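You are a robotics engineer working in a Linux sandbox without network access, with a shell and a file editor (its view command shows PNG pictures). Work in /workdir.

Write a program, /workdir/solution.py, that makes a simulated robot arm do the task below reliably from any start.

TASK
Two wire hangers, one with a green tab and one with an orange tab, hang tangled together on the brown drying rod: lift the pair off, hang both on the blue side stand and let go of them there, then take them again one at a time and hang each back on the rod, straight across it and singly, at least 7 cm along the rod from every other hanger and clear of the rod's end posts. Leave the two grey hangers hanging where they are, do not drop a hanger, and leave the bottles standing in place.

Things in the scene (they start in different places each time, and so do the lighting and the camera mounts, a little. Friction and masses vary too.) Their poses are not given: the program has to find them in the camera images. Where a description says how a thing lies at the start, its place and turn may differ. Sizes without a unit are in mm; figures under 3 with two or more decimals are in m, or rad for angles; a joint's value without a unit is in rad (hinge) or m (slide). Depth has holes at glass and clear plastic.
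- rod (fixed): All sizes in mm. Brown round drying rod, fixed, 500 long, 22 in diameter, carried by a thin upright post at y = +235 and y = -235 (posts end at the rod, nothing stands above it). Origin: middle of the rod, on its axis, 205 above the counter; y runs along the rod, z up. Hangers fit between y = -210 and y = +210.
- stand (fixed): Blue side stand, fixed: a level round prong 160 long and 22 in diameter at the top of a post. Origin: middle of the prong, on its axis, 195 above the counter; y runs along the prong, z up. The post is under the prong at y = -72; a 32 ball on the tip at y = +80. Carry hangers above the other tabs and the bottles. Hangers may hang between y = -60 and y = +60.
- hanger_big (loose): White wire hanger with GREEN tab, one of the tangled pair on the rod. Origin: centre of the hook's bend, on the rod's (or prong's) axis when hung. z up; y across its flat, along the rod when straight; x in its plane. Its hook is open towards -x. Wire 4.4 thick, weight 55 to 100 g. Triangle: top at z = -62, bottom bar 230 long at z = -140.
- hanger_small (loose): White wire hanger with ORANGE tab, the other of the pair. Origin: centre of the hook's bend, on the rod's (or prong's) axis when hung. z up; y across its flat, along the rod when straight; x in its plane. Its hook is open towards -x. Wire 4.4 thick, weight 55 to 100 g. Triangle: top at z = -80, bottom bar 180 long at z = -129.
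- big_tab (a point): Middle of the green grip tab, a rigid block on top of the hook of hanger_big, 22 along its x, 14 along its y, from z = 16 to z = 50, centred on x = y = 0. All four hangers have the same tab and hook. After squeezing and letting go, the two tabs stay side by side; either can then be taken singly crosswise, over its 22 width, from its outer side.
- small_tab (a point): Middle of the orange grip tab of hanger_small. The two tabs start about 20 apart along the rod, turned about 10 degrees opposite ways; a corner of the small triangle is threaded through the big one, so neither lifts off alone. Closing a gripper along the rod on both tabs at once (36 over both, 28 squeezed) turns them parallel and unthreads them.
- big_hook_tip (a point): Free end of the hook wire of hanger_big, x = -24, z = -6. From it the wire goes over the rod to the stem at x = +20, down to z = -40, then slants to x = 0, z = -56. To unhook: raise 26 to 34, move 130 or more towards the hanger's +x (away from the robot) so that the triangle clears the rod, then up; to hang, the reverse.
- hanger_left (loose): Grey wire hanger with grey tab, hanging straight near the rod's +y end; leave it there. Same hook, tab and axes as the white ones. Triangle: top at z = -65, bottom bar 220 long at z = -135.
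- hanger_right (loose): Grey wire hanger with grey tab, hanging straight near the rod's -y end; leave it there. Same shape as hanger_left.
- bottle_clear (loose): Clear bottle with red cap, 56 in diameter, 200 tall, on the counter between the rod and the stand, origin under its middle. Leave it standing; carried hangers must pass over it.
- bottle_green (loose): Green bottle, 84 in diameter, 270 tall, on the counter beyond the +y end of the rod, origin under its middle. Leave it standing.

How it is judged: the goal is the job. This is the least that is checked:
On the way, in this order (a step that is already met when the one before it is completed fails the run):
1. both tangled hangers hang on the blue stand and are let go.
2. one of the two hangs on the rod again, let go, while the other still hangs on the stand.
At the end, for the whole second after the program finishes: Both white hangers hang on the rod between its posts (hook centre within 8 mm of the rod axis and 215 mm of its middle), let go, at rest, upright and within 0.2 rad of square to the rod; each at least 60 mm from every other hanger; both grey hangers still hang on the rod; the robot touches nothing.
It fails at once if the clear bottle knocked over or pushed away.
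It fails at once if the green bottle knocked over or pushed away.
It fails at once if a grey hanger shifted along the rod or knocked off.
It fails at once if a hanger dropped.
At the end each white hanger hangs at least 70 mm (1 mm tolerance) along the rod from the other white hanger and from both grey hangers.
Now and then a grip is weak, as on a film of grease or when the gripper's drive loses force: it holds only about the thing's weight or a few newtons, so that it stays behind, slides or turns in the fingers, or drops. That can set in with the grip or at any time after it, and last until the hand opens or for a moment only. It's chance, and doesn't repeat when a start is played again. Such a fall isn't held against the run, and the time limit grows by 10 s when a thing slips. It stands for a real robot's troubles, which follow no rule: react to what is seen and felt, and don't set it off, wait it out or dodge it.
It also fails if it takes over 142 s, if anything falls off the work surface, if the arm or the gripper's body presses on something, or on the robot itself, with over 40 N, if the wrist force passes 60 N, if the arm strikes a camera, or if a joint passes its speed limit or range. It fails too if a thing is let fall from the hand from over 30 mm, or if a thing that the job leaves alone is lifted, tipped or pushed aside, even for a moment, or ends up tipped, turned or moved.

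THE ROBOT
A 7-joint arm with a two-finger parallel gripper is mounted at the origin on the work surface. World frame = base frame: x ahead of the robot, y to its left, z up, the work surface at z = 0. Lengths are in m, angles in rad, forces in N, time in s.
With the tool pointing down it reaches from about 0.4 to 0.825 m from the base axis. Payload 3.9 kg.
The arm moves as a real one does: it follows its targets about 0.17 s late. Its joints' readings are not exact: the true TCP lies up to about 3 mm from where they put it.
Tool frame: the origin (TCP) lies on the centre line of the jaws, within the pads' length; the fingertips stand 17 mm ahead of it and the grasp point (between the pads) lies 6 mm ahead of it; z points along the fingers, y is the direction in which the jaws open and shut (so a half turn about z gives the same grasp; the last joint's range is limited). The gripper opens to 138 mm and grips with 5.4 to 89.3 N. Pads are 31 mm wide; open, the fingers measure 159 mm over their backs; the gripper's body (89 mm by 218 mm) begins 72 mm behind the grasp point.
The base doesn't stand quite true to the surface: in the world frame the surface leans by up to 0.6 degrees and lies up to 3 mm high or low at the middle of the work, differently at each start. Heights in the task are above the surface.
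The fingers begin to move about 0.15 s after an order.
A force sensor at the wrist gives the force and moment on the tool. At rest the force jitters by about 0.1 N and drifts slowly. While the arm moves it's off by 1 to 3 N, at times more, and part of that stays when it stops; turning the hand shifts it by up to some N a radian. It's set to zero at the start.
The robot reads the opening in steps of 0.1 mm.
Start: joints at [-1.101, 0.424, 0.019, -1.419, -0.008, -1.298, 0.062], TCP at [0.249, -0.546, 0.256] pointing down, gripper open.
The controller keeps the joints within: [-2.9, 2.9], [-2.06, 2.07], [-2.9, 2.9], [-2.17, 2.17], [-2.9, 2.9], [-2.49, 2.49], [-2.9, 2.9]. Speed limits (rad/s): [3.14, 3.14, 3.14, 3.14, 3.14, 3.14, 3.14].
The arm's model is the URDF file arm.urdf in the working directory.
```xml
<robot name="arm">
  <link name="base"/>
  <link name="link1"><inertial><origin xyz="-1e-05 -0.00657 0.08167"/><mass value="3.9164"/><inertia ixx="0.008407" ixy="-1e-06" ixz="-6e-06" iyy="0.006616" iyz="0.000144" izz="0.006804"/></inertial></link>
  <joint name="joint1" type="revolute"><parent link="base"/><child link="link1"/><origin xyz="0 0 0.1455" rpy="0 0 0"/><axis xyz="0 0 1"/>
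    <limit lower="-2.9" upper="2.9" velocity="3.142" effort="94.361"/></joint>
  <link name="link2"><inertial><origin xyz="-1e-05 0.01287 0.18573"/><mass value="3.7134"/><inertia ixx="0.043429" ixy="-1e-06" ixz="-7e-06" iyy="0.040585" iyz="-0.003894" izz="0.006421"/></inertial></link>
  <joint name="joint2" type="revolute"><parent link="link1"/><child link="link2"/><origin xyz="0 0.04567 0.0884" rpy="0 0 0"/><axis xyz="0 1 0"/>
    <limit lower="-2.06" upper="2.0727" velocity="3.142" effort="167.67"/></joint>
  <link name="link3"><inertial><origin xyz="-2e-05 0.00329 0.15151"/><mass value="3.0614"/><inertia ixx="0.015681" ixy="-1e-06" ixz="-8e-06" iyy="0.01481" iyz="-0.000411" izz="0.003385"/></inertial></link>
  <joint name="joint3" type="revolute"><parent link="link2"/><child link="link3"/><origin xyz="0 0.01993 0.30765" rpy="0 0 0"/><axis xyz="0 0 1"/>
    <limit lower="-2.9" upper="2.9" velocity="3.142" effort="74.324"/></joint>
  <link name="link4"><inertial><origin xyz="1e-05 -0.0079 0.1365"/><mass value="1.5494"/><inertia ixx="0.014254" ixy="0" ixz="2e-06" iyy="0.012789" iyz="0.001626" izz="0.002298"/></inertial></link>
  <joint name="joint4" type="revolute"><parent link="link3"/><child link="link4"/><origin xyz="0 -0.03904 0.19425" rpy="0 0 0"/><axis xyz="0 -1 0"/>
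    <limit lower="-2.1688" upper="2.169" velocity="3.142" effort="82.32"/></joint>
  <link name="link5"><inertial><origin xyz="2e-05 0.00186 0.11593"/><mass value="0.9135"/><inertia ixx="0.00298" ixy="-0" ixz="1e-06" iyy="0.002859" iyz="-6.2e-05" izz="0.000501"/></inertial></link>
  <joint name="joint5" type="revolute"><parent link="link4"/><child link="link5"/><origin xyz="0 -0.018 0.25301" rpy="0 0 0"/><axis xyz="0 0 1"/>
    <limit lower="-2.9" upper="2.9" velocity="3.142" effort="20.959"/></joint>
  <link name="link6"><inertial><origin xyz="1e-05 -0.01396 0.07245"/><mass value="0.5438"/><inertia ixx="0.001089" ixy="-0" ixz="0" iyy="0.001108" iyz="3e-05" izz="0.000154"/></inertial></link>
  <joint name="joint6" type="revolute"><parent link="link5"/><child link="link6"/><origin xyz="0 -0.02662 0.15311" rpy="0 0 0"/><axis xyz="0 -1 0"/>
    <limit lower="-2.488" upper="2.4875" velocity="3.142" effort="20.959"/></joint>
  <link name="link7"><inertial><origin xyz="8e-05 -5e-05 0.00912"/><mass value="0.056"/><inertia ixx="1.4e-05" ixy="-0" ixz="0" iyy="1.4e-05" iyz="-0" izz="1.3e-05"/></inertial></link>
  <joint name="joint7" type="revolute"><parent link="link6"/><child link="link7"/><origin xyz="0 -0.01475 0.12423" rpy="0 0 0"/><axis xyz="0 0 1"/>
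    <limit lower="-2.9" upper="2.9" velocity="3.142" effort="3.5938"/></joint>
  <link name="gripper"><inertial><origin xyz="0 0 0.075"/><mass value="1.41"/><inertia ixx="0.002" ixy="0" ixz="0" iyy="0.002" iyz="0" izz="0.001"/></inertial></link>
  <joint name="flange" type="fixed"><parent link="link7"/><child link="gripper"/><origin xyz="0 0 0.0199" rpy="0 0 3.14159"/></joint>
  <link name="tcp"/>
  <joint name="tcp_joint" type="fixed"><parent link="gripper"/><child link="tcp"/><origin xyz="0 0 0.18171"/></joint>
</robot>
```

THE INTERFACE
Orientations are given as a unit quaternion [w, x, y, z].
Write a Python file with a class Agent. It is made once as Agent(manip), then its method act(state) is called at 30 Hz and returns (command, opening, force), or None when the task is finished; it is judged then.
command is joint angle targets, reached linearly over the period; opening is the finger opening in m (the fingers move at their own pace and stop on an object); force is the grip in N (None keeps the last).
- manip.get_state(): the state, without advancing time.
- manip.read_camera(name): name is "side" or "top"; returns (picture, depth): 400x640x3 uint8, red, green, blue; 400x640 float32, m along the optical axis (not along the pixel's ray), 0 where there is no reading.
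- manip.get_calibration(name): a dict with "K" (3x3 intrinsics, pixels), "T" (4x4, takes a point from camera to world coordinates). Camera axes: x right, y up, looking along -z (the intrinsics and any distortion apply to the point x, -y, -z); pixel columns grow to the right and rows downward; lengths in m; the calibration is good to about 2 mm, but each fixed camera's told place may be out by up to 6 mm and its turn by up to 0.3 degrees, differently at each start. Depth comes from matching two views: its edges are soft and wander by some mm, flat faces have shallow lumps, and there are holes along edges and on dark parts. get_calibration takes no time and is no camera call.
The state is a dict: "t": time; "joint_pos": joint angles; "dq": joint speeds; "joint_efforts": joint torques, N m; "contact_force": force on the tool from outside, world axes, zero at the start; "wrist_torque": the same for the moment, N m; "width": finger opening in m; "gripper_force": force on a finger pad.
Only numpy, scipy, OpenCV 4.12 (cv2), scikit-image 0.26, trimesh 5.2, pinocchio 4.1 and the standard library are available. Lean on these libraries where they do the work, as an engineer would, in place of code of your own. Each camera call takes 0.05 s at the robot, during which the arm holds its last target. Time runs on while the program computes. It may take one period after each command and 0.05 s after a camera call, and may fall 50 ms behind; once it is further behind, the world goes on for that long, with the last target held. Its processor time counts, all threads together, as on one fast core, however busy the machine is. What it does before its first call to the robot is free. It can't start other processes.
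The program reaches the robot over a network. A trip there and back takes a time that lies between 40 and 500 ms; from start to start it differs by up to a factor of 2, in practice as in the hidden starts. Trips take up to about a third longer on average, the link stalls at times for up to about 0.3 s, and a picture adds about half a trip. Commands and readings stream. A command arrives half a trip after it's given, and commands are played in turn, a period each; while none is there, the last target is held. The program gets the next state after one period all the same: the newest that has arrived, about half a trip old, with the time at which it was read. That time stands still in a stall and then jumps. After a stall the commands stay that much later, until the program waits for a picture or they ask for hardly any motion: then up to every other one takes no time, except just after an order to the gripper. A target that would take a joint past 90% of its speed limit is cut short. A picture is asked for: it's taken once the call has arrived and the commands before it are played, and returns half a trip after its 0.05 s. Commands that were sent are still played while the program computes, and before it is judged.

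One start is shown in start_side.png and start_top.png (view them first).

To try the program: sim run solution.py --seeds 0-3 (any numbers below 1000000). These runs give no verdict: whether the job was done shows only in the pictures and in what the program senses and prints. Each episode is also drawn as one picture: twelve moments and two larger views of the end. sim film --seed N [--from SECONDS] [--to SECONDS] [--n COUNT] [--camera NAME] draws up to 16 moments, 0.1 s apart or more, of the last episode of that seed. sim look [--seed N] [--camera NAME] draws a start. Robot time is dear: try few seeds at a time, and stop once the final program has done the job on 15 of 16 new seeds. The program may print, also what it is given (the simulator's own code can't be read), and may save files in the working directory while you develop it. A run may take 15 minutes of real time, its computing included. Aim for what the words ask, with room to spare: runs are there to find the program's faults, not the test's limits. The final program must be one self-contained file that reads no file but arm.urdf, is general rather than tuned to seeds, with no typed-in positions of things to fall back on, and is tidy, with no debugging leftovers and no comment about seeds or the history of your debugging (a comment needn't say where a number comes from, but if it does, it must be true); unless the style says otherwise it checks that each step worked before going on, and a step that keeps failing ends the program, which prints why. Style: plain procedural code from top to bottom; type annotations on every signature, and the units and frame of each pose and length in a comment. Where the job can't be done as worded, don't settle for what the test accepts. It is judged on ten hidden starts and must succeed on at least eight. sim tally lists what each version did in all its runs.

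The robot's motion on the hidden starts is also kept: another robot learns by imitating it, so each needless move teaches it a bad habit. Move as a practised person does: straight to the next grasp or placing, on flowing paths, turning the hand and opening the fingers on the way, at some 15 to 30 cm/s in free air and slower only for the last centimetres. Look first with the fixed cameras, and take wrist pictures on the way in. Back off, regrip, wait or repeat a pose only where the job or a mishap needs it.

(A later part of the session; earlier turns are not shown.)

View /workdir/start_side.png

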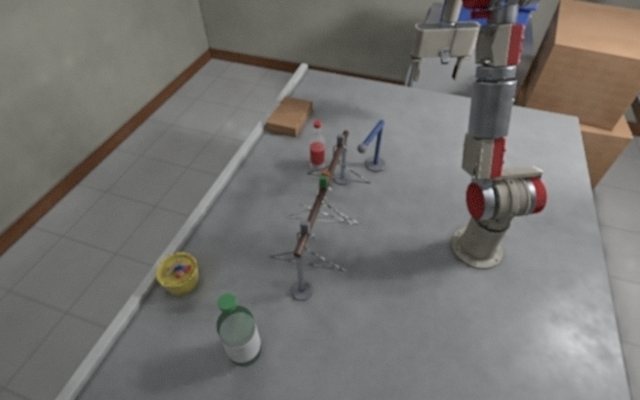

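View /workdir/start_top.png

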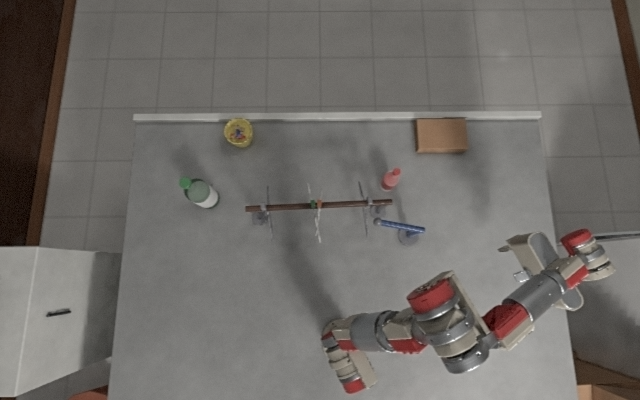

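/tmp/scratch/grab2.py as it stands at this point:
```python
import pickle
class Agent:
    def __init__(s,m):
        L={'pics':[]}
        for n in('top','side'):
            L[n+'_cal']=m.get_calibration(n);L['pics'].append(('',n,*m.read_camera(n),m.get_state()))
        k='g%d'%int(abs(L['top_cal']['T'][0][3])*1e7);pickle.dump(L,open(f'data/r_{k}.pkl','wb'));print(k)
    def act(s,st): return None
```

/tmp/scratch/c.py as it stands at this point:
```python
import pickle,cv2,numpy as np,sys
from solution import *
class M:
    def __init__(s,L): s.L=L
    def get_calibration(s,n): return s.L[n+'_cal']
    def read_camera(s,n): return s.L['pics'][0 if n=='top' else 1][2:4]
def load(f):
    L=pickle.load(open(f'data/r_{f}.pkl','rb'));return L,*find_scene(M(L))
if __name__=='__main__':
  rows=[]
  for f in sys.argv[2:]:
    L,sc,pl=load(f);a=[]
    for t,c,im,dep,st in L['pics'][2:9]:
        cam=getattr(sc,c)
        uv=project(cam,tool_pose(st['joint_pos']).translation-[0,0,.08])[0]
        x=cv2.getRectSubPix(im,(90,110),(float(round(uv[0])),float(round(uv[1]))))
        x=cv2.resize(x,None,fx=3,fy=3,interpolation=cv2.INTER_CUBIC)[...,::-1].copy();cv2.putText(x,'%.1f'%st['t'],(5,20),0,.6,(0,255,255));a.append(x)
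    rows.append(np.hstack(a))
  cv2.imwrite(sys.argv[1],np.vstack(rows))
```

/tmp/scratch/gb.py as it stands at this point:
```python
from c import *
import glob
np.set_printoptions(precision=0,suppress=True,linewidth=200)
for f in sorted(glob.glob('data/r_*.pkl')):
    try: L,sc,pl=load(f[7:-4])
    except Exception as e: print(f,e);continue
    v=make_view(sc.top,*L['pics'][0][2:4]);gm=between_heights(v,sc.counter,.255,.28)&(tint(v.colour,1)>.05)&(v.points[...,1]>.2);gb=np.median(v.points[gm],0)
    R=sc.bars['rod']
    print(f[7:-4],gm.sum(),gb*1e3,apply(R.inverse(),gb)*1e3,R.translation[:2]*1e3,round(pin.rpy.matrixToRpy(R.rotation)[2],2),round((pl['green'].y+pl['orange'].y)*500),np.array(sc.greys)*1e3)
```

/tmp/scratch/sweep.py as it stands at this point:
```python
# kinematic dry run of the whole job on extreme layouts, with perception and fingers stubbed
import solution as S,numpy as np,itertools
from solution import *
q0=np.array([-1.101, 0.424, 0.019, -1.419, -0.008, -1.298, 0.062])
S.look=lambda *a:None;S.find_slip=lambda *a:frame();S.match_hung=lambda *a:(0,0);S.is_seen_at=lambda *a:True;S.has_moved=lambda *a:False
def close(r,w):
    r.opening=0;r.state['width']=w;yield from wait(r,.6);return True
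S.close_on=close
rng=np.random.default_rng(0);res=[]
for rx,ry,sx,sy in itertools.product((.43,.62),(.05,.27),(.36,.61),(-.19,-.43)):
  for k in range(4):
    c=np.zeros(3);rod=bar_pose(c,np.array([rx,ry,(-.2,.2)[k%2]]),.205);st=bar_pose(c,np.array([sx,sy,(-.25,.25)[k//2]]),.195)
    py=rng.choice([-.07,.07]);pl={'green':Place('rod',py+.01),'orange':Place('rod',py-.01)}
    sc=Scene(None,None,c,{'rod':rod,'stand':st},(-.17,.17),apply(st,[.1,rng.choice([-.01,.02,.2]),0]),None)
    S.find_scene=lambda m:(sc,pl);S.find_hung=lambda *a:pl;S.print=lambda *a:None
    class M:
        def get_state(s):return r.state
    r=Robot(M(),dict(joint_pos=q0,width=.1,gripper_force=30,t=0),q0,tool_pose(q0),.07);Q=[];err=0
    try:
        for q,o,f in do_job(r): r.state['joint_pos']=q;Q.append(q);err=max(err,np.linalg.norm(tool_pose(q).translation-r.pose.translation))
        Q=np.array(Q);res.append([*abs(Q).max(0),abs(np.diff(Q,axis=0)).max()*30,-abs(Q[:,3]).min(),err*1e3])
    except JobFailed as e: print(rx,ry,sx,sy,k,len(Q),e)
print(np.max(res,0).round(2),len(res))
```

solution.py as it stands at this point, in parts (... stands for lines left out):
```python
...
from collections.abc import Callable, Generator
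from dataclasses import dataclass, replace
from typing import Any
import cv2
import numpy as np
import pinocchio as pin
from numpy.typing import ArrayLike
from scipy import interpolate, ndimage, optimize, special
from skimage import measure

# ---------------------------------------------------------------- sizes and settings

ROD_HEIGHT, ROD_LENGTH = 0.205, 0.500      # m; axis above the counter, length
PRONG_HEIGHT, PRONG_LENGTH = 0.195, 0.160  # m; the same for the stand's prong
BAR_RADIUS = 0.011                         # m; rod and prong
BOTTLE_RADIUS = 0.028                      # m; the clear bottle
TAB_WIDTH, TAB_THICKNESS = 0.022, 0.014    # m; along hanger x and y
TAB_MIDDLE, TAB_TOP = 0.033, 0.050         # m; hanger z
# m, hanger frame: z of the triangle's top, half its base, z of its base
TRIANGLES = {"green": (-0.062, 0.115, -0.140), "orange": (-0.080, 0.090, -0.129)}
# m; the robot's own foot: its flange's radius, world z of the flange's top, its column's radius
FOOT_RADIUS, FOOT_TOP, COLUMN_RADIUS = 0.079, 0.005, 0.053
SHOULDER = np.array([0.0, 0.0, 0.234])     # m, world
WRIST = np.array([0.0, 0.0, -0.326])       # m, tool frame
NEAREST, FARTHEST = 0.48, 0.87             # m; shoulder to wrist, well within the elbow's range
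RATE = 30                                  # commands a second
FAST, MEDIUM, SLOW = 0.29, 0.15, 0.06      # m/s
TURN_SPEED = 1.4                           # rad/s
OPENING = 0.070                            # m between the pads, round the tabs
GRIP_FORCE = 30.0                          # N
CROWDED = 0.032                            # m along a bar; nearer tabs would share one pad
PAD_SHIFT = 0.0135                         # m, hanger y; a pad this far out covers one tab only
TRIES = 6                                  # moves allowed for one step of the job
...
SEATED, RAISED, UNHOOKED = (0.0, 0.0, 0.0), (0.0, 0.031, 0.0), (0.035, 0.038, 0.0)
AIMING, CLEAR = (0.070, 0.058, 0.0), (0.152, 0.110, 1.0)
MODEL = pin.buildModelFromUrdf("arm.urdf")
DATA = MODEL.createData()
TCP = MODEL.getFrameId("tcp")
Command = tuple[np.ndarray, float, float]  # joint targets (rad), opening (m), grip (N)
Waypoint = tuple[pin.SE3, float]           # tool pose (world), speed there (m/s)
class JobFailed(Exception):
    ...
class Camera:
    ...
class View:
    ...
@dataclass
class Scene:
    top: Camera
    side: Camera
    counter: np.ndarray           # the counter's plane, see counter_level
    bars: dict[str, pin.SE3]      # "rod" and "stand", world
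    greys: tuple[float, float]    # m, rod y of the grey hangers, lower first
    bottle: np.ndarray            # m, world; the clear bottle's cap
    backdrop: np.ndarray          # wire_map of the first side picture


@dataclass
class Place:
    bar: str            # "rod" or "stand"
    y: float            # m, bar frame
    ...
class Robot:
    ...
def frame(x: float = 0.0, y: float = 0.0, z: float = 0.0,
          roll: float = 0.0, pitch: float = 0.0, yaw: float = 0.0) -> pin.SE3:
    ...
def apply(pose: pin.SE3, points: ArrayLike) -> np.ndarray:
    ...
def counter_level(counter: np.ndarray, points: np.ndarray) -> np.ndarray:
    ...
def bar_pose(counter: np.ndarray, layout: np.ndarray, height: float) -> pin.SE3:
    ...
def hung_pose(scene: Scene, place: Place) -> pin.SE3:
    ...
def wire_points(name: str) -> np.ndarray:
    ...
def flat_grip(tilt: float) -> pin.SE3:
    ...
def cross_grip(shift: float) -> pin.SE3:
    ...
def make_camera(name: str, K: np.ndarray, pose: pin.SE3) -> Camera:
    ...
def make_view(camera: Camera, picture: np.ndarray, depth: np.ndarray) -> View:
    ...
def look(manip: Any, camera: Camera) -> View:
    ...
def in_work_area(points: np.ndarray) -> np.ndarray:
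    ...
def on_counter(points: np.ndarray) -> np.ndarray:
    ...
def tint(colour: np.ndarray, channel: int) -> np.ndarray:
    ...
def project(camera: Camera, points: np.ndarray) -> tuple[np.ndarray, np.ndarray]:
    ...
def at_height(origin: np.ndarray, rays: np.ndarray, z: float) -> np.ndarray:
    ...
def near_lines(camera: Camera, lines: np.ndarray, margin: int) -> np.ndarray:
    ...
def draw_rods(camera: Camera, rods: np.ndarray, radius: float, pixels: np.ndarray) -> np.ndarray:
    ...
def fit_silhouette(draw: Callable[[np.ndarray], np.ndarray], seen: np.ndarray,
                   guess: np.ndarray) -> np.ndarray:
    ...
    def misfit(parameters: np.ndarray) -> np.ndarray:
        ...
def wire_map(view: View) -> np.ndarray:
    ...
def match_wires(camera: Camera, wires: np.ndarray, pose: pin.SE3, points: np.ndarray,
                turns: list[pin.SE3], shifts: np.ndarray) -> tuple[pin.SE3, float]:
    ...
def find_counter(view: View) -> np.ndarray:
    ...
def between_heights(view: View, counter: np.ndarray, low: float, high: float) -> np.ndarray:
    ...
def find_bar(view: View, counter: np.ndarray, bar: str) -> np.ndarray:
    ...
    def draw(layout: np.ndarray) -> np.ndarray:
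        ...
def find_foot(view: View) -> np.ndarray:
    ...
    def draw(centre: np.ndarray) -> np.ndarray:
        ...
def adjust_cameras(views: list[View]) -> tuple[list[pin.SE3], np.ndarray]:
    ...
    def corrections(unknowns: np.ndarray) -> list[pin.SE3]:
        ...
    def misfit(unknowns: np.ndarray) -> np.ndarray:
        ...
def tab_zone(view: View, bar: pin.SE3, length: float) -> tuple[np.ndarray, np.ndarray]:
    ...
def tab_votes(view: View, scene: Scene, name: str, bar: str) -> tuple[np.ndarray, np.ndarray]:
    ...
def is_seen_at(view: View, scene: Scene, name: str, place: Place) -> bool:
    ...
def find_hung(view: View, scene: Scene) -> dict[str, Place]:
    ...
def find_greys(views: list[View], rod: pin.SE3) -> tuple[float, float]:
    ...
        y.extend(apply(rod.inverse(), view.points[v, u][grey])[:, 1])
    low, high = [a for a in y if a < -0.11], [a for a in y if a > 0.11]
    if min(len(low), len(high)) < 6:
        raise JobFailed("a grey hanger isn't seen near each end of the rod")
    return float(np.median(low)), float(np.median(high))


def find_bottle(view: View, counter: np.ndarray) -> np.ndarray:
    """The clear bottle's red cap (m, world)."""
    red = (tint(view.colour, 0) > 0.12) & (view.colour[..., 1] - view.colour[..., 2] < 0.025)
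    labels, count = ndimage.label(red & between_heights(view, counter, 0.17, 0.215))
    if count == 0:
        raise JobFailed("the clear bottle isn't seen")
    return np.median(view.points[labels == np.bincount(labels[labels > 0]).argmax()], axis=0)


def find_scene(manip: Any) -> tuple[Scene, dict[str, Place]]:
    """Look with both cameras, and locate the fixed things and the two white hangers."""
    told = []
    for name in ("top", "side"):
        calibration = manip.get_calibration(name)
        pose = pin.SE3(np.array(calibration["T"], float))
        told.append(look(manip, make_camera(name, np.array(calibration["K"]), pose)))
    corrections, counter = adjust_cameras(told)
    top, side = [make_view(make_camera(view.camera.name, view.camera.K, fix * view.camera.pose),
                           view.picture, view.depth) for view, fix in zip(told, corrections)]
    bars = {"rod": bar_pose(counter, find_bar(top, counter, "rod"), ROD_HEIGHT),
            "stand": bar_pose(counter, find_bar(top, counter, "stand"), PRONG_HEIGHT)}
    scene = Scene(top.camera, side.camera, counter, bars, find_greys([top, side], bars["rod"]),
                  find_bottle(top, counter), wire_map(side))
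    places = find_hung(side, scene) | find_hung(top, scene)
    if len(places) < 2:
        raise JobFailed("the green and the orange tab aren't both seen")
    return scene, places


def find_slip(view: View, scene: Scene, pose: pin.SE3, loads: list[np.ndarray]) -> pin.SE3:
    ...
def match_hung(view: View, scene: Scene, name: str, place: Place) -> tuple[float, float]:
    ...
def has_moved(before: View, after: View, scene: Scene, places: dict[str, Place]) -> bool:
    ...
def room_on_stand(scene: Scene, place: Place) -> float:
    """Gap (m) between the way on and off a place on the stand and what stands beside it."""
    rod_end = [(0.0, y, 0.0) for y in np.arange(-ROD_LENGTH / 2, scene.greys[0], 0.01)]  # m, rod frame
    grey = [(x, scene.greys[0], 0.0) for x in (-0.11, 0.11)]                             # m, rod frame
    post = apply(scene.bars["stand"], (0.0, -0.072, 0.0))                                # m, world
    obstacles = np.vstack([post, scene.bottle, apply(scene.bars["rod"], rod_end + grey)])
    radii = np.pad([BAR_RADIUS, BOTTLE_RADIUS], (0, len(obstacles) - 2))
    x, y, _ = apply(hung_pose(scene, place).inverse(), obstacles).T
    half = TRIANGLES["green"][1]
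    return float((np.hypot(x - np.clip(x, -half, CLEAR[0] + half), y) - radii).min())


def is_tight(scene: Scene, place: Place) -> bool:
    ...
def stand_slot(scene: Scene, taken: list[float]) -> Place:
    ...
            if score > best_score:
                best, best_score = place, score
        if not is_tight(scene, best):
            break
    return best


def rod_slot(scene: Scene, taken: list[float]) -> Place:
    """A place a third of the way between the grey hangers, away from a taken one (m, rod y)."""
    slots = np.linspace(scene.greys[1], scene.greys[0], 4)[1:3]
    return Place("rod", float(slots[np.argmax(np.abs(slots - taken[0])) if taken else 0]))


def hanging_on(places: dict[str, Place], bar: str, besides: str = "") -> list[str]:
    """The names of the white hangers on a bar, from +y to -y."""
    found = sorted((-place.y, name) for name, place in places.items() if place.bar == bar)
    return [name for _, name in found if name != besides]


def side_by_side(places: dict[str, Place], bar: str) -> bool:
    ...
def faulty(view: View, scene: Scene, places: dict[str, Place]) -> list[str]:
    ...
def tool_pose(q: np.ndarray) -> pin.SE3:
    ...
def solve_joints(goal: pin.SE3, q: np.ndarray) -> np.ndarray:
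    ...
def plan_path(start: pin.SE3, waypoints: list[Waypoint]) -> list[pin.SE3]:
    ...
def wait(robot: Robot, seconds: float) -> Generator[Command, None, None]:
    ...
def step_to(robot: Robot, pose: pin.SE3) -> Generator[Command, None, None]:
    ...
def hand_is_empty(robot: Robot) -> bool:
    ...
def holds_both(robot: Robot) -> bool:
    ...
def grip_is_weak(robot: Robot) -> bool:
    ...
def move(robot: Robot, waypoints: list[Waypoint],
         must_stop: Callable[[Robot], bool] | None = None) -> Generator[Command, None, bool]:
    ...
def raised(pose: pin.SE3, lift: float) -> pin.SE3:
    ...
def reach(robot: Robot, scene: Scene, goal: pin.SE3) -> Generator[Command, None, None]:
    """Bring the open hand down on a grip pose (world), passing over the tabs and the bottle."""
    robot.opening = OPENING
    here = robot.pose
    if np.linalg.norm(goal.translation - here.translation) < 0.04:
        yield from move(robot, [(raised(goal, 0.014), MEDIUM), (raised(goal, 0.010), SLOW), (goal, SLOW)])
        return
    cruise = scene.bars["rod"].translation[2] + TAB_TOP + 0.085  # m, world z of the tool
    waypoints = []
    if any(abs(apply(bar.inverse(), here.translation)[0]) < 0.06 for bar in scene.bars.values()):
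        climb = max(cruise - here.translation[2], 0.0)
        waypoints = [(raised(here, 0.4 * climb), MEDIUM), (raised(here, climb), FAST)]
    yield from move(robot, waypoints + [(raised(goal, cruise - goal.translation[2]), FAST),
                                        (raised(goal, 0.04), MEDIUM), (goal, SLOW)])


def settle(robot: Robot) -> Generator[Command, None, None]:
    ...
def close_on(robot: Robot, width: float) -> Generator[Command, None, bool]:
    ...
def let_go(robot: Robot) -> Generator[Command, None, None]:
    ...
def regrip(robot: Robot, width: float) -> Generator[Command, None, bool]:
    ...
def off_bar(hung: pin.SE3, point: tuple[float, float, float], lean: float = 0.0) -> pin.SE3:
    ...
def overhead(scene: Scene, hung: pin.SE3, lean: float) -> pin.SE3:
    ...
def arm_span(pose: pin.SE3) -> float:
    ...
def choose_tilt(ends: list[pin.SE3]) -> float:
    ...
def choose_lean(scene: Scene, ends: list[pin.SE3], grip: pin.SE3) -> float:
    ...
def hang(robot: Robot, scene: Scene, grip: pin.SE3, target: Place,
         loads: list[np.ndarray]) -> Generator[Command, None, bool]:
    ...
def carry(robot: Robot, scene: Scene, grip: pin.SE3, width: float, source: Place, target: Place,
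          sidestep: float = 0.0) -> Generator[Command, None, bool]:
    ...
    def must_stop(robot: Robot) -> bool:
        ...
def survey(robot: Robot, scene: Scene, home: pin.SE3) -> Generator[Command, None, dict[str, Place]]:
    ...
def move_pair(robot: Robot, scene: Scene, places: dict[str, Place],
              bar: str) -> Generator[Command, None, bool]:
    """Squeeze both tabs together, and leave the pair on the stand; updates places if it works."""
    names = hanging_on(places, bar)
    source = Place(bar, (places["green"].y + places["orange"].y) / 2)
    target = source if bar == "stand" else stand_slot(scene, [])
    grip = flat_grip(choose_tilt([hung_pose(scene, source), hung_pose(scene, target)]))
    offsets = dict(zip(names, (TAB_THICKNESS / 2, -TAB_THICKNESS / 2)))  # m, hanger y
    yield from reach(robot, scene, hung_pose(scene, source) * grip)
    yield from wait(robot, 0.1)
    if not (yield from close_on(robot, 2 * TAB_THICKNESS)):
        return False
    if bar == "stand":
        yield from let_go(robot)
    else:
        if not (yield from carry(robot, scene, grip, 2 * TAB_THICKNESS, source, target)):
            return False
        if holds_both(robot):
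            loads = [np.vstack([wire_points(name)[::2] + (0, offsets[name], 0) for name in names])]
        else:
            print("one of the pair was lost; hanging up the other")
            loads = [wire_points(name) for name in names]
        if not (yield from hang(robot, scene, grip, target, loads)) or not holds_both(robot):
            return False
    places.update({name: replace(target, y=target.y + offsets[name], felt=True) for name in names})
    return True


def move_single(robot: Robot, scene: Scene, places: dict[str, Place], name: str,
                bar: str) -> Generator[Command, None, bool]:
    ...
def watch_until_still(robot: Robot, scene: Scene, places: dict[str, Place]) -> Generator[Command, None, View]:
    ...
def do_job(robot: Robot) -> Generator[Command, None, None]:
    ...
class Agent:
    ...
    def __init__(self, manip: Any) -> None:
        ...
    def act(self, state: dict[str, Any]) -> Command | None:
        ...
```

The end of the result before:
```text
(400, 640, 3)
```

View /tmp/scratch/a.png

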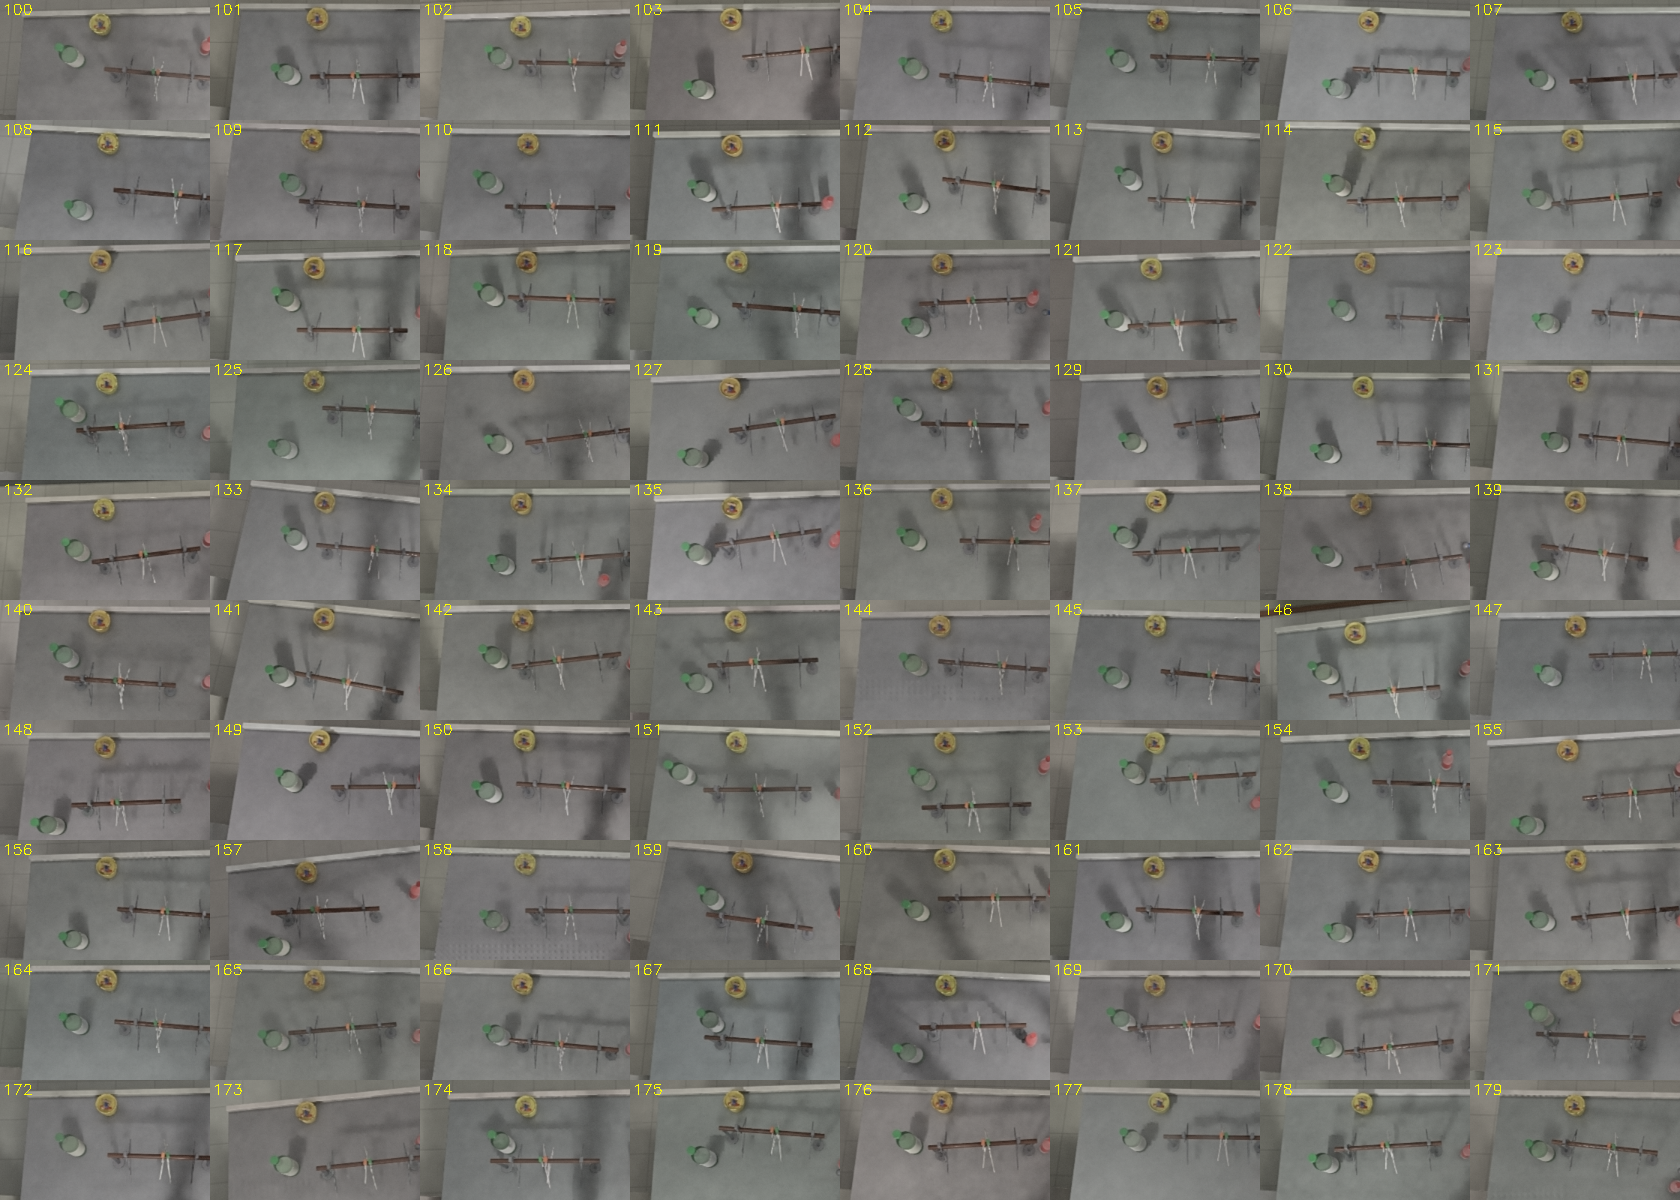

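```bash
cd /workdir && cp solution.py /tmp/scratch/v13.py && python3 - <<'E'
s=open('solution.py').read()
def rep(a,b):
    global s
    assert s.count(a)==1,a
    s=s.replace(a,b)
rep("BOTTLE_RADIUS = 0.028                      # m; the clear bottle\n",
    "BOTTLE_RADII = (0.028, 0.042)              # m; the clear and the green bottle\n")
rep("    bottle: np.ndarray            # m, world; the clear bottle's cap\n",
    "    bottles: np.ndarray           # m, world; the caps of the clear and the green bottle\n")
a=s.index("def find_bottle(");b=s.index("def find_scene(")
s=s[:a]+'''def find_bottles(view: View, counter: np.ndarray) -> np.ndarray:
    """The caps of the clear and the green bottle (m, world)."""
    red = (tint(view.colour, 0) > 0.12) & (view.colour[..., 1] - view.colour[..., 2] < 0.025)
    green = tint(view.colour, 1) > 0.05
    caps = []
    for name, mask in (("clear", red & between_heights(view, counter, 0.17, 0.215)),
                       ("green", green & between_heights(view, counter, 0.25, 0.29))):
        labels, count = ndimage.label(mask)
        if count == 0:
            raise JobFailed(f"the {name} bottle isn't seen")
        caps.append(np.median(view.points[labels == np.bincount(labels[mask]).argmax()], axis=0))
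    return np.array(caps)


'''+s[b:]
rep("find_bottle(top, counter)","find_bottles(top, counter)")
rep("np.vstack([post, scene.bottle, apply","np.vstack([post, scene.bottles, apply")
rep("np.pad([BAR_RADIUS, BOTTLE_RADIUS], (0, len(obstacles) - 2))","np.pad([BAR_RADIUS, *BOTTLE_RADII], (0, len(obstacles) - 3))")
a=s.index("def rod_slot(");b=s.index("def hanging_on(")
s=s[:a]+'''def free_stretch(scene: Scene) -> tuple[float, float]:
    """The range of rod y (m) where the way on and off the rod passes both bottles by 30 mm."""
    low, high = scene.greys
    half = TRIANGLES["green"][1]
    for (x, y, _), radius in zip(apply(scene.bars["rod"].inverse(), scene.bottles), BOTTLE_RADII):
        keep_off = radius + 0.03  # m
        if -half - keep_off < x < CLEAR[0] + half + keep_off:
            low, high = (low, min(high, y - keep_off)) if y > 0 else (max(low, y + keep_off), high)
    return low, high


def rod_slot(scene: Scene, taken: list[float]) -> Place:
    """One of two places spread evenly between the grey hangers, away from a taken one (m, rod y).

    Where a bottle crowds one place inward, the other is put midway in the room that is left.
    """
    stretch = free_stretch(scene)
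    lower, upper = np.clip(np.linspace(*scene.greys, 4)[1:3], *stretch)
    slots = np.clip([(lower + scene.greys[1]) / 2, (scene.greys[0] + upper) / 2], *stretch)
    return Place("rod", float(slots[np.argmax(np.abs(slots - taken[0])) if taken else 0]))


'''+s[b:]
rep("""        if not (yield from carry(robot, scene, grip, 2 * TAB_THICKNESS, source, target)):
""","""        sidestep = np.clip(source.y, *free_stretch(scene)) - source.y  # m
        if not (yield from carry(robot, scene, grip, 2 * TAB_THICKNESS, source, target, sidestep)):
""")
rep("passing over the tabs and the bottle.","passing over the tabs and the clear bottle.")
open('solution.py','w').write(s)
E
mkdir -p data; cp /tmp/scratch/grab2.py .; sim run grab2.py --seeds 134,148,154,157,171,174 > /tmp/scratch/o.txt 2>&1; mv data/* /tmp/scratch/data/; rmdir data; rm grab2.py
cd /tmp/scratch; cp /workdir/solution.py .; python3 - <<'E'
import re
t=open('o.txt').read()
open('map5.txt','w').write('\n'.join(f'{a}: {b}' for a,b in re.findall(r'seed (\d+): ran.*?printed:\s+(g\d+)',t,re.S))+'\n4011: g2858690')
E
sed -i 's/sc\.bottle\b/sc.bottles[0]/g; s/,b\[:2\])/,b[:3],np.array(free_stretch(sc))*1e3)/' clr.py
sed -i 's/apply(st,\[.1,rng.choice(\[-.01,.02,.2\]),0\])/np.array([apply(st,[.1,rng.choice([-.01,.02,.2]),0]),apply(rod,[.14,rng.choice([.095,.35]),0])])/' sweep.py
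cat > gb.py <<'E'
from c import *
import glob
np.set_printoptions(precision=0,suppress=True,linewidth=200)
for f in sorted(glob.glob('data/r_*.pkl')):
    L,sc,pl=load(f[7:-4])
    v=make_view(sc.top,*L['pics'][0][2:4]);gm=between_heights(v,sc.counter,.25,.29)&(tint(v.colour,1)>.05)
    l,n=ndimage.label(gm);a=rod_slot(sc,[]).y;b=rod_slot(sc,[a]).y
    print(f[7:-4],sorted(np.bincount(l[gm]).tolist())[::-1][:2],(apply(sc.bars['rod'].inverse(),sc.bottles)[:,:2]*1e3).ravel(),np.array(free_stretch(sc))*1e3,np.diff([sc.greys[0],b,a,sc.greys[1]])*1e3)
E
python3 gb.py; python3 clr.py map5.txt; python3 sweep.py
```

```text
2314747 [90, 4] [ 166. -381.  -93.  284.] [-165.  173.] [113. 113. 113.]
2386100 [74, 7] [ -96. -368. -130.  335.] [-188.  163.] [117. 117. 117.]
2426492 [64, 0] [  88. -292.  -21.  392.] [-159.  158.] [105. 105. 105.]
2460658 [88, 1] [ -81. -274. -180.  462.] [-154.  188.] [114. 114. 114.]
2463754 [67, 2] [  91. -413.   95.  263.] [-178.  180.] [119. 119. 119.]
2501164 [71, 4] [ 115. -280. -121.  350.] [-146.  155.] [100. 100. 100.]
2501487 [85, 7] [  83. -381. -130.  317.] [-185.  177.] [121. 121. 121.]
2504676 [74, 3] [ 143. -256.   51.  493.] [-169.  160.] [109. 109. 109.]
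2512363 [73, 6] [  -4. -324.   65.  339.] [-171.  180.] [117. 117. 117.]
2513671 [84, 2] [-114. -277.  -74.  360.] [-152.  148.] [100. 100. 100.]
2515986 [78, 4] [  11. -373.   -9.  336.] [-145.  161.] [102. 102. 102.]
2516921 [90, 1] [-170. -217.  -51.  461.] [-159.  184.] [115. 115. 115.]
2527532 [95, 4] [ -83. -377.  133.  394.] [-158.  193.] [117. 117. 117.]
2533299 [71, 1] [ -15. -404.   27.  373.] [-179.  179.] [119. 119. 119.]
2542129 [72, 0] [ -24. -376.   17.  335.] [-173.  177.] [117. 117. 117.]
2544780 [81, 2] [ -86. -274.   45.  408.] [-159.  169.] [109. 109. 109.]
2589015 [94, 2] [ 114. -275. -154.  413.] [-173.  182.] [118. 118. 118.]
2589486 [84, 3] [ 152. -299. -165.  382.] [-191.  187.] [126. 126. 126.]
2597233 [76, 0] [ -30. -329.   94.  391.] [-143.  155.] [99. 99. 99.]
2651843 [88, 2] [ 125. -272.  -14.  444.] [-160.  154.] [105. 105. 105.]
2658697 [95, 2] [-116. -366.  -15.  353.] [-190.  149.] [113. 113. 113.]
2659049 [81, 1] [ 106. -274.   44.  413.] [-180.  192.] [124. 124. 124.]
2667995 [85, 1] [ -34. -361. -183.  339.] [-164.  180.] [115. 115. 115.]
2721976 [97, 3] [  86. -239.  -94.  428.] [-181.  175.] [119. 119. 119.]
2760927 [78, 4] [  -4. -323. -119.  370.] [-149.  191.] [114. 114. 114.]
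2779650 [74, 2] [ -78. -280.   49.  450.] [-182.  174.] [119. 119. 119.]
2836184 [79, 11] [ -43. -363. -149.  343.] [-142.  154.] [99. 99. 99.]
2853783 [82, 2] [  54. -300.  -51.  414.] [-164.  160.] [108. 108. 108.]
2875552 [78, 3] [ -17. -296.  -36.  354.] [-175.  184.] [120. 120. 120.]
2882145 [85, 1] [ -32. -380.  -18.  426.] [-167.  171.] [113. 113. 113.]
g2357330 [85, 2] [  90. -340. -161.  304.] [-181.  168.] [116. 116. 116.]
g2368819 [78, 1] [  92. -337.  114.  401.] [-147.  156.] [101. 101. 101.]
g2384023 [91, 2] [ -33. -330.   -9.  379.] [-176.  162.] [113. 113. 113.]
g2406435 [76, 3] [  45. -317.   -1.  436.] [-153.  155.] [103. 103. 103.]
g2430441 [87, 5] [ 109. -439. -149.  252.] [-173.  161.] [111. 111. 111.]
g2437951 [92, 2] [-166. -261.  -78.  431.] [-192.  167.] [120. 120. 120.]
g2472902 [83, 7] [ 132. -414.  115.  270.] [-179.  195.] [125. 125. 125.]
g2473600 [76, 2] [-121. -311.   -1.  440.] [-152.  190.] [114. 114. 114.]
g2489889 [75, 1] [  73. -230.   15.  434.] [-150.  169.] [106. 106. 106.]
g2491909 [93, 3] [ 162. -340.   71.  348.] [-163.  194.] [119. 119. 119.]
g2494761 [84, 0] [  71. -280.  -62.  404.] [-143.  189.] [111. 111. 111.]
g2512450 [91, 2] [ 156. -104.  -36.  448.] [-46. 169.] [123. 108. 108.]
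g2528985 [83, 0] [ -23. -298.  -34.  349.] [-185.  196.] [127. 127. 127.]
g2587535 [71, 5] [-113. -307.  -32.  349.] [-175.  147.] [107. 107. 107.]
g2593240 [86, 4] [ 175. -333.  -61.  357.] [-159.  151.] [104. 104. 104.]
g2595672 [92, 1] [  87. -237.  -22.  409.] [-171.  176.] [116. 116. 116.]
g2618612 [78, 2] [ 162. -226.  -24.  491.] [-165.  177.] [114. 114. 114.]
g2623725 [95, 2] [-102. -274.  -41.  389.] [-154.  158.] [104. 104. 104.]
g2631338 [72, 8] [   2. -290.   84.  285.] [-175.  183.] [119. 119. 119.]
g2634629 [90, 1] [-233. -139.    6.  456.] [-181.  159.] [113. 113. 113.]
g2641595 [94, 13] [ 102. -433.  -80.  380.] [-167.  163.] [110. 110. 110.]
g2644659 [86, 1] [ -96. -438.  -50.  326.] [-171.  187.] [119. 119. 119.]
g2645834 [79, 1] [ -26. -336.   87.  353.] [-174.  154.] [109. 109. 109.]
g2651701 [84, 2] [  38. -339.    5.  397.] [-155.  172.] [109. 109. 109.]
g2655640 [89, 2] [   5. -281.  -55.  517.] [-139.  198.] [112. 112. 112.]
g2657035 [83, 5] [  93. -354.    3.  375.] [-142.  158.] [100. 100. 100.]
g2694246 [79, 2] [  12. -452.  105.  225.] [-163.  150.] [104. 104. 104.]
g2701918 [84, 7] [  14. -363.  -56.  357.] [-145.  167.] [104. 104. 104.]
g2711184 [82, 8] [  74. -329.   95.  302.] [-161.  152.] [104. 104. 104.]
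g2719553 [83, 10] [  17. -461.   80.  296.] [-151.  176.] [109. 109. 109.]
g2725162 [92, 2] [-103.  -77.    7.  408.] [-19. 178.] [153.  98.  98.]
g2727732 [76, 1] [  57. -357.   19.  338.] [-170.  177.] [116. 116. 116.]
g2747382 [84, 2] [ -96. -227. -111.  480.] [-150.  163.] [104. 104. 104.]
g2789450 [83, 11] [ -49. -362.   73.  330.] [-166.  184.] [117. 117. 117.]
g2808299 [87, 6] [ -49. -433.  138.  269.] [-148.  154.] [101. 101. 101.]
g2811628 [69, 1] [  52. -323.  -37.  403.] [-163.  193.] [119. 119. 119.]
g2858690 [86, 8] [  38. -420.  137.   96.] [-180.   24.] [102. 102. 163.]
g2861760 [90, 1] [ -22. -282.   22.  497.] [-155.  165.] [107. 107. 107.]
134 rod [477.  54.] stand [ 316. -361.] bot [  7. 338.   2.] greys [-172.  178.] (0, 0.0, 61) [(30, 'load', 'grey', 26.0), (31, 'load', 'bottle', 28.2), (62, 'fing', 'grey', 19.4)] [-19. 178.]
148 rod [467. 250.] stand [ 584. -379.] bot [ 35. 198.  -1.] greys [-167.  163.] (0, 0.0, 61) [(42, 'cam', 'grey', 31.4), (52, 'fing', 'grey', 2.3), (56, 'body', 'grey', 4.8)] [-167.  163.]
154 rod [550.  52.] stand [ 569. -335.] bot [169. 250.  -1.] greys [-170.  169.] (0, 0.0, 61) [(30, 'load', 'bottle', 25.3), (46, 'cam', 'grey', 26.8), (51, 'fing', 'grey', 2.1)] [-46. 169.]
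157 rod [538. 288.] stand [ 483. -364.] bot [168. 177.  -1.] greys [-173.  161.] (0, 0.0, 61) [(39, 'load', 'grey', 28.5), (42, 'cam', 'grey', 31.2), (47, 'fing', 'grey', 2.5)] [-173.  161.]
171 rod [465. 266.] stand [ 457. -299.] bot [142. 121.   2.] greys [-179.  195.] (0, 0.0, 61) [(41, 'load', 'grey', 27.1), (43, 'fing', 'grey', 2.3), (47, 'cam', 'grey', 30.1)] [-179.  195.]
174 rod [473. 274.] stand [ 361. -357.] bot [137. 164.   3.] greys [-163.  150.] (0, 0.0, 61) [(23, 'load', 'grey', 28.1), (41, 'cam', 'grey', 31.1), (46, 'fing', 'grey', 2.4)] [-163.  150.]
4011 rod [508. 290.] stand [ 516. -200.] bot [59. 63.  1.] greys [-180.  188.] (-12, 0.0, 47) [(29, 'load', 'green', 16.7), (30, 'load', 'bottle', 14.1), (33, 'fing', 'green', 17.4)] [-180.   24.]
0.62 0.05 0.61 -0.19 1 2041 the hangers couldn't both be hung well on the rod
0.62 0.05 0.61 -0.19 3 2121 the hangers couldn't both be hung well on the rod
[ 1.1   0.86  0.48  2.08  0.56  1.81  2.74  1.43 -0.61  0.  ] 62
```

```bash
cd /workdir && python3 - <<'E'
s=open('solution.py').read()
a=s.index("def free_stretch(");b=s.index("def hanging_on(")
s=s[:a]+'''def free_stretch(scene: Scene, gap: float) -> tuple[float, float]:
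    """The range of rod y (m) where the way on and off the rod passes both bottles by a gap (m)."""
    low, high = scene.greys
    half = TRIANGLES["green"][1]
    for (x, y, _), radius in zip(apply(scene.bars["rod"].inverse(), scene.bottles), BOTTLE_RADII):
        keep_off = radius + gap  # m
        if -half - keep_off < x < CLEAR[0] + half + keep_off:
            low, high = (low, min(high, y - keep_off)) if y > 0 else (max(low, y + keep_off), high)
    return low, high


def rod_slot(scene: Scene, taken: list[float]) -> Place:
    """One of two places spread evenly between the grey hangers, away from a taken one (m, rod y).

    Where a bottle crowds one place inward, the other is put midway in the room that is left.
    """
    for gap in (0.03, 0.02, 0.01):  # m
        stretch = free_stretch(scene, gap)
        lower, upper = np.clip(np.linspace(*scene.greys, 4)[1:3], *stretch)
        slots = np.clip([(lower + scene.greys[1]) / 2, (scene.greys[0] + upper) / 2], *stretch)
        if slots[0] - slots[1] > 0.08:
            return Place("rod", float(slots[np.argmax(np.abs(slots - taken[0])) if taken else 0]))
    raise JobFailed("the bottles leave no room on the rod for both hangers")


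'''+s[b:]
s=s.replace("*free_stretch(scene)) - source.y","*free_stretch(scene, 0.03)) - source.y")
open('solution.py','w').write(s)
E
cd /tmp/scratch; cp /workdir/solution.py .; sed -i 's/free_stretch(sc)/free_stretch(sc,.03)/' clr.py gb.py; python3 gb.py | awk '{print $(NF-2),$(NF-1),$NF}' | sort | head -8; python3 sweep.py; cd /workdir; sim run solution.py --seeds 4011,134,154; sim tally | tail -1
```

```text
[100. 100. 100.]
[100. 100. 100.]
[100. 100. 100.]
[101. 101. 101.]
[101. 101. 101.]
[102. 102. 102.]
[102. 102. 163.]
[103. 103. 103.]
[ 1.1   0.86  0.48  2.08  0.56  1.81  2.74  1.43 -0.61  0.  ] 64
seed 4011: ran (40.83 s, 0.12 s of it while the program computed)
  peaks (forces smoothed over 0.04 s; joint_speed as a share of its limit): {'wrist_N': 5.65, 'joint_speed': 0.37}
  printed:
    done: both white hangers hang singly on the rod
seed 134: ran (40.73 s, 0.12 s of it while the program computed)
  peaks (forces smoothed over 0.04 s; joint_speed as a share of its limit): {'wrist_N': 4.72, 'joint_speed': 0.37}
  printed:
    done: both white hangers hang singly on the rod
seed 154: ran (37.75 s, 0.12 s of it while the program computed)
  peaks (forces smoothed over 0.04 s; joint_speed as a share of its limit): {'wrist_N': 4.21, 'joint_speed': 0.37}
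  printed:
    done: both white hangers hang singly on the rod
seed 134 drawn, picture: /workdir/pics/film_132_134.png
seed 154 drawn, picture: /workdir/pics/film_132_154.png
seed 4011 drawn, picture: /workdir/pics/film_132_4011.png
3 run
version 15, solution.py as it stands: 3 runs, on seeds 134,154,4011; peak wrist force 6 N, highest fall 1 mm, largest shift of a thing to be left alone 0 mm
```

```bash
cd /workdir && md5sum solution.py; for r in 5000-5003 5004-5007 5008-5011 5012-5015; do sim run solution.py --seeds $r 2>&1 | grep -v drawn | sed 's/(forces smoothed.*limit)//'; sim tally | tail -1; done
```

```text
823f9bea96aee8f2cc706b006847b46c  solution.py
seed 5000: ran (40.38 s, 0.27 s of it while the program computed)
  peaks : {'wrist_N': 4.86, 'joint_speed': 0.36}
  printed:
    done: both white hangers hang singly on the rod
seed 5001: ran (39.58 s, 0.37 s of it while the program computed)
  peaks : {'wrist_N': 5.1, 'joint_speed': 0.37}
  printed:
    done: both white hangers hang singly on the rod
seed 5002: ran (44.34 s, 0.5 s of it while the program computed)
  peaks : {'wrist_N': 18.92, 'joint_speed': 0.37}
  printed:
    the grip feels weak (17 N); setting the load back
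    done: both white hangers hang singly on the rod
seed 5003: ran (37.02 s, 0.31 s of it while the program computed)
  peaks : {'wrist_N': 6.85, 'joint_speed': 0.44}
  printed:
    done: both white hangers hang singly on the rod
4 run
version 15, solution.py as it stands: 7 runs, on seeds 134,154,4011,5000-5003; peak wrist force 19 N, highest fall 1 mm, largest shift of a thing to be left alone 0 mm
seed 5004: ran (38.51 s, 0.28 s of it while the program computed)
  peaks : {'wrist_N': 4.42, 'joint_speed': 0.37}
  printed:
    done: both white hangers hang singly on the rod
seed 5005: ran (44.94 s, 0.28 s of it while the program computed)
  peaks : {'wrist_N': 4.42, 'joint_speed': 0.38}
  printed:
    the grip feels weak (8 N); setting the load back
    done: both white hangers hang singly on the rod
seed 5006: ran (41.0 s, 0.32 s of it while the program computed)
  peaks : {'wrist_N': 6.14, 'joint_speed': 0.37}
  printed:
    done: both white hangers hang singly on the rod
seed 5007: ran (37.15 s, 0.26 s of it while the program computed)
  peaks : {'wrist_N': 4.83, 'joint_speed': 0.41}
  printed:
    done: both white hangers hang singly on the rod
4 run
version 15, solution.py as it stands: 11 runs, on seeds 134,154,4011,5000-5007; peak wrist force 19 N, highest fall 1 mm, largest shift of a thing to be left alone 0 mm
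seed 5008: ran (37.4 s, 0.4 s of it while the program computed)
  peaks : {'wrist_N': 4.39, 'joint_speed': 0.39}
  printed:
    done: both white hangers hang singly on the rod
seed 5009: ran (39.89 s, 0.28 s of it while the program computed)
  peaks : {'wrist_N': 5.25, 'joint_speed': 0.4}
  printed:
    done: both white hangers hang singly on the rod
seed 5010: ran (39.17 s, 0.28 s of it while the program computed)
  peaks : {'wrist_N': 5.42, 'joint_speed': 0.38}
  printed:
    done: both white hangers hang singly on the rod
seed 5011: ran (40.02 s, 0.38 s of it while the program computed)
  peaks : {'wrist_N': 7.61, 'joint_speed': 0.45}
  printed:
    done: both white hangers hang singly on the rod
4 run
version 15, solution.py as it stands: 15 runs, on seeds 134,154,4011,5000-5011; peak wrist force 19 N, highest fall 1 mm, largest shift of a thing to be left alone 0 mm
seed 5012: ran (42.93 s, 0.3 s of it while the program computed)
  peaks : {'wrist_N': 5.29, 'joint_speed': 0.37}
  printed:
    the grip feels weak (3 N); setting the load back
    done: both white hangers hang singly on the rod
seed 5013: ran (40.66 s, 0.33 s of it while the program computed)
  peaks : {'wrist_N': 4.02, 'joint_speed': 0.38}
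  printed:
    done: both white hangers hang singly on the rod
seed 5014: ran (41.08 s, 0.28 s of it while the program computed)
  peaks : {'wrist_N': 3.81, 'joint_speed': 0.36}
  printed:
    done: both white hangers hang singly on the rod
seed 5015: ran (37.53 s, 0.28 s of it while the program computed)
  peaks : {'wrist_N': 4.77, 'joint_speed': 0.35}
  printed:
    done: both white hangers hang singly on the rod
4 run
version 15, solution.py as it stands: 19 runs, on seeds 134,154,4011,5000-5015; peak wrist force 19 N, highest fall 1 mm, largest shift of a thing to be left alone 0 mm
```

```bash
cd /workdir && python3 -c "
import cv2,glob,numpy as np
fs=sorted(glob.glob('pics/film_*_50??.png'),key=lambda f:f[-8:])+glob.glob('pics/film_132_*.png')
ims=[]
for f in fs:
    im=cv2.imread(f); t=im[675+100:675+420,660:1000].copy()
    cv2.putText(t,f.split('_')[-1][:-4],(5,25),0,0.8,(0,255,255),2); ims.append(t)
ims.append(ims[0]*0)
cv2.imwrite('/tmp/scratch/ends0.png',np.vstack([np.hstack(ims[i:i+5]) for i in range(0,20,5)]))
"; rm -rf __pycache__; ls; md5sum solution.py; grep -n -i "seed\|debug\|BOTTLE_RADIUS\|scene.bottle\b" solution.py; wc -l solution.py
```

View /tmp/scratch/ends0.png

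```text
arm.urdf
pics
solution.py
start_side.png
start_top.png
823f9bea96aee8f2cc706b006847b46c  solution.py
967 solution.py
```

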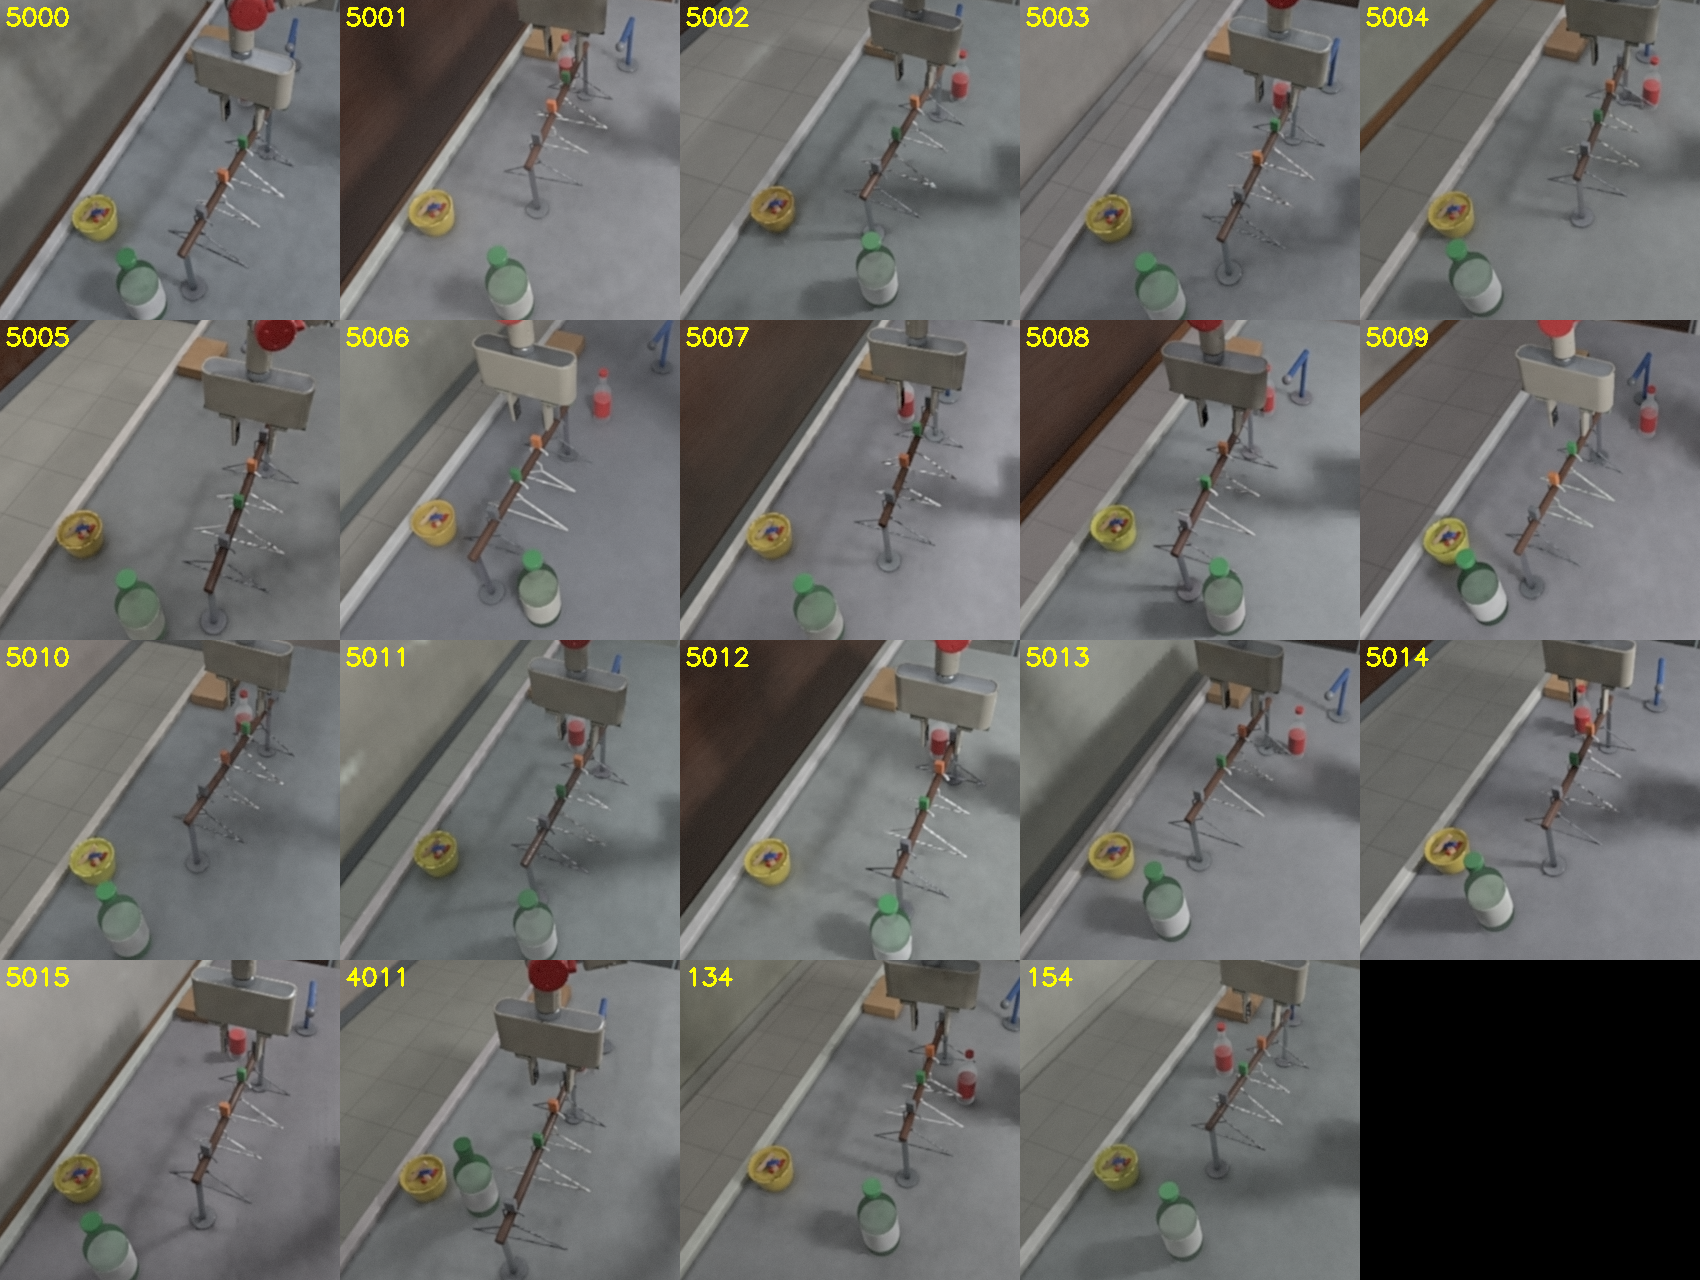

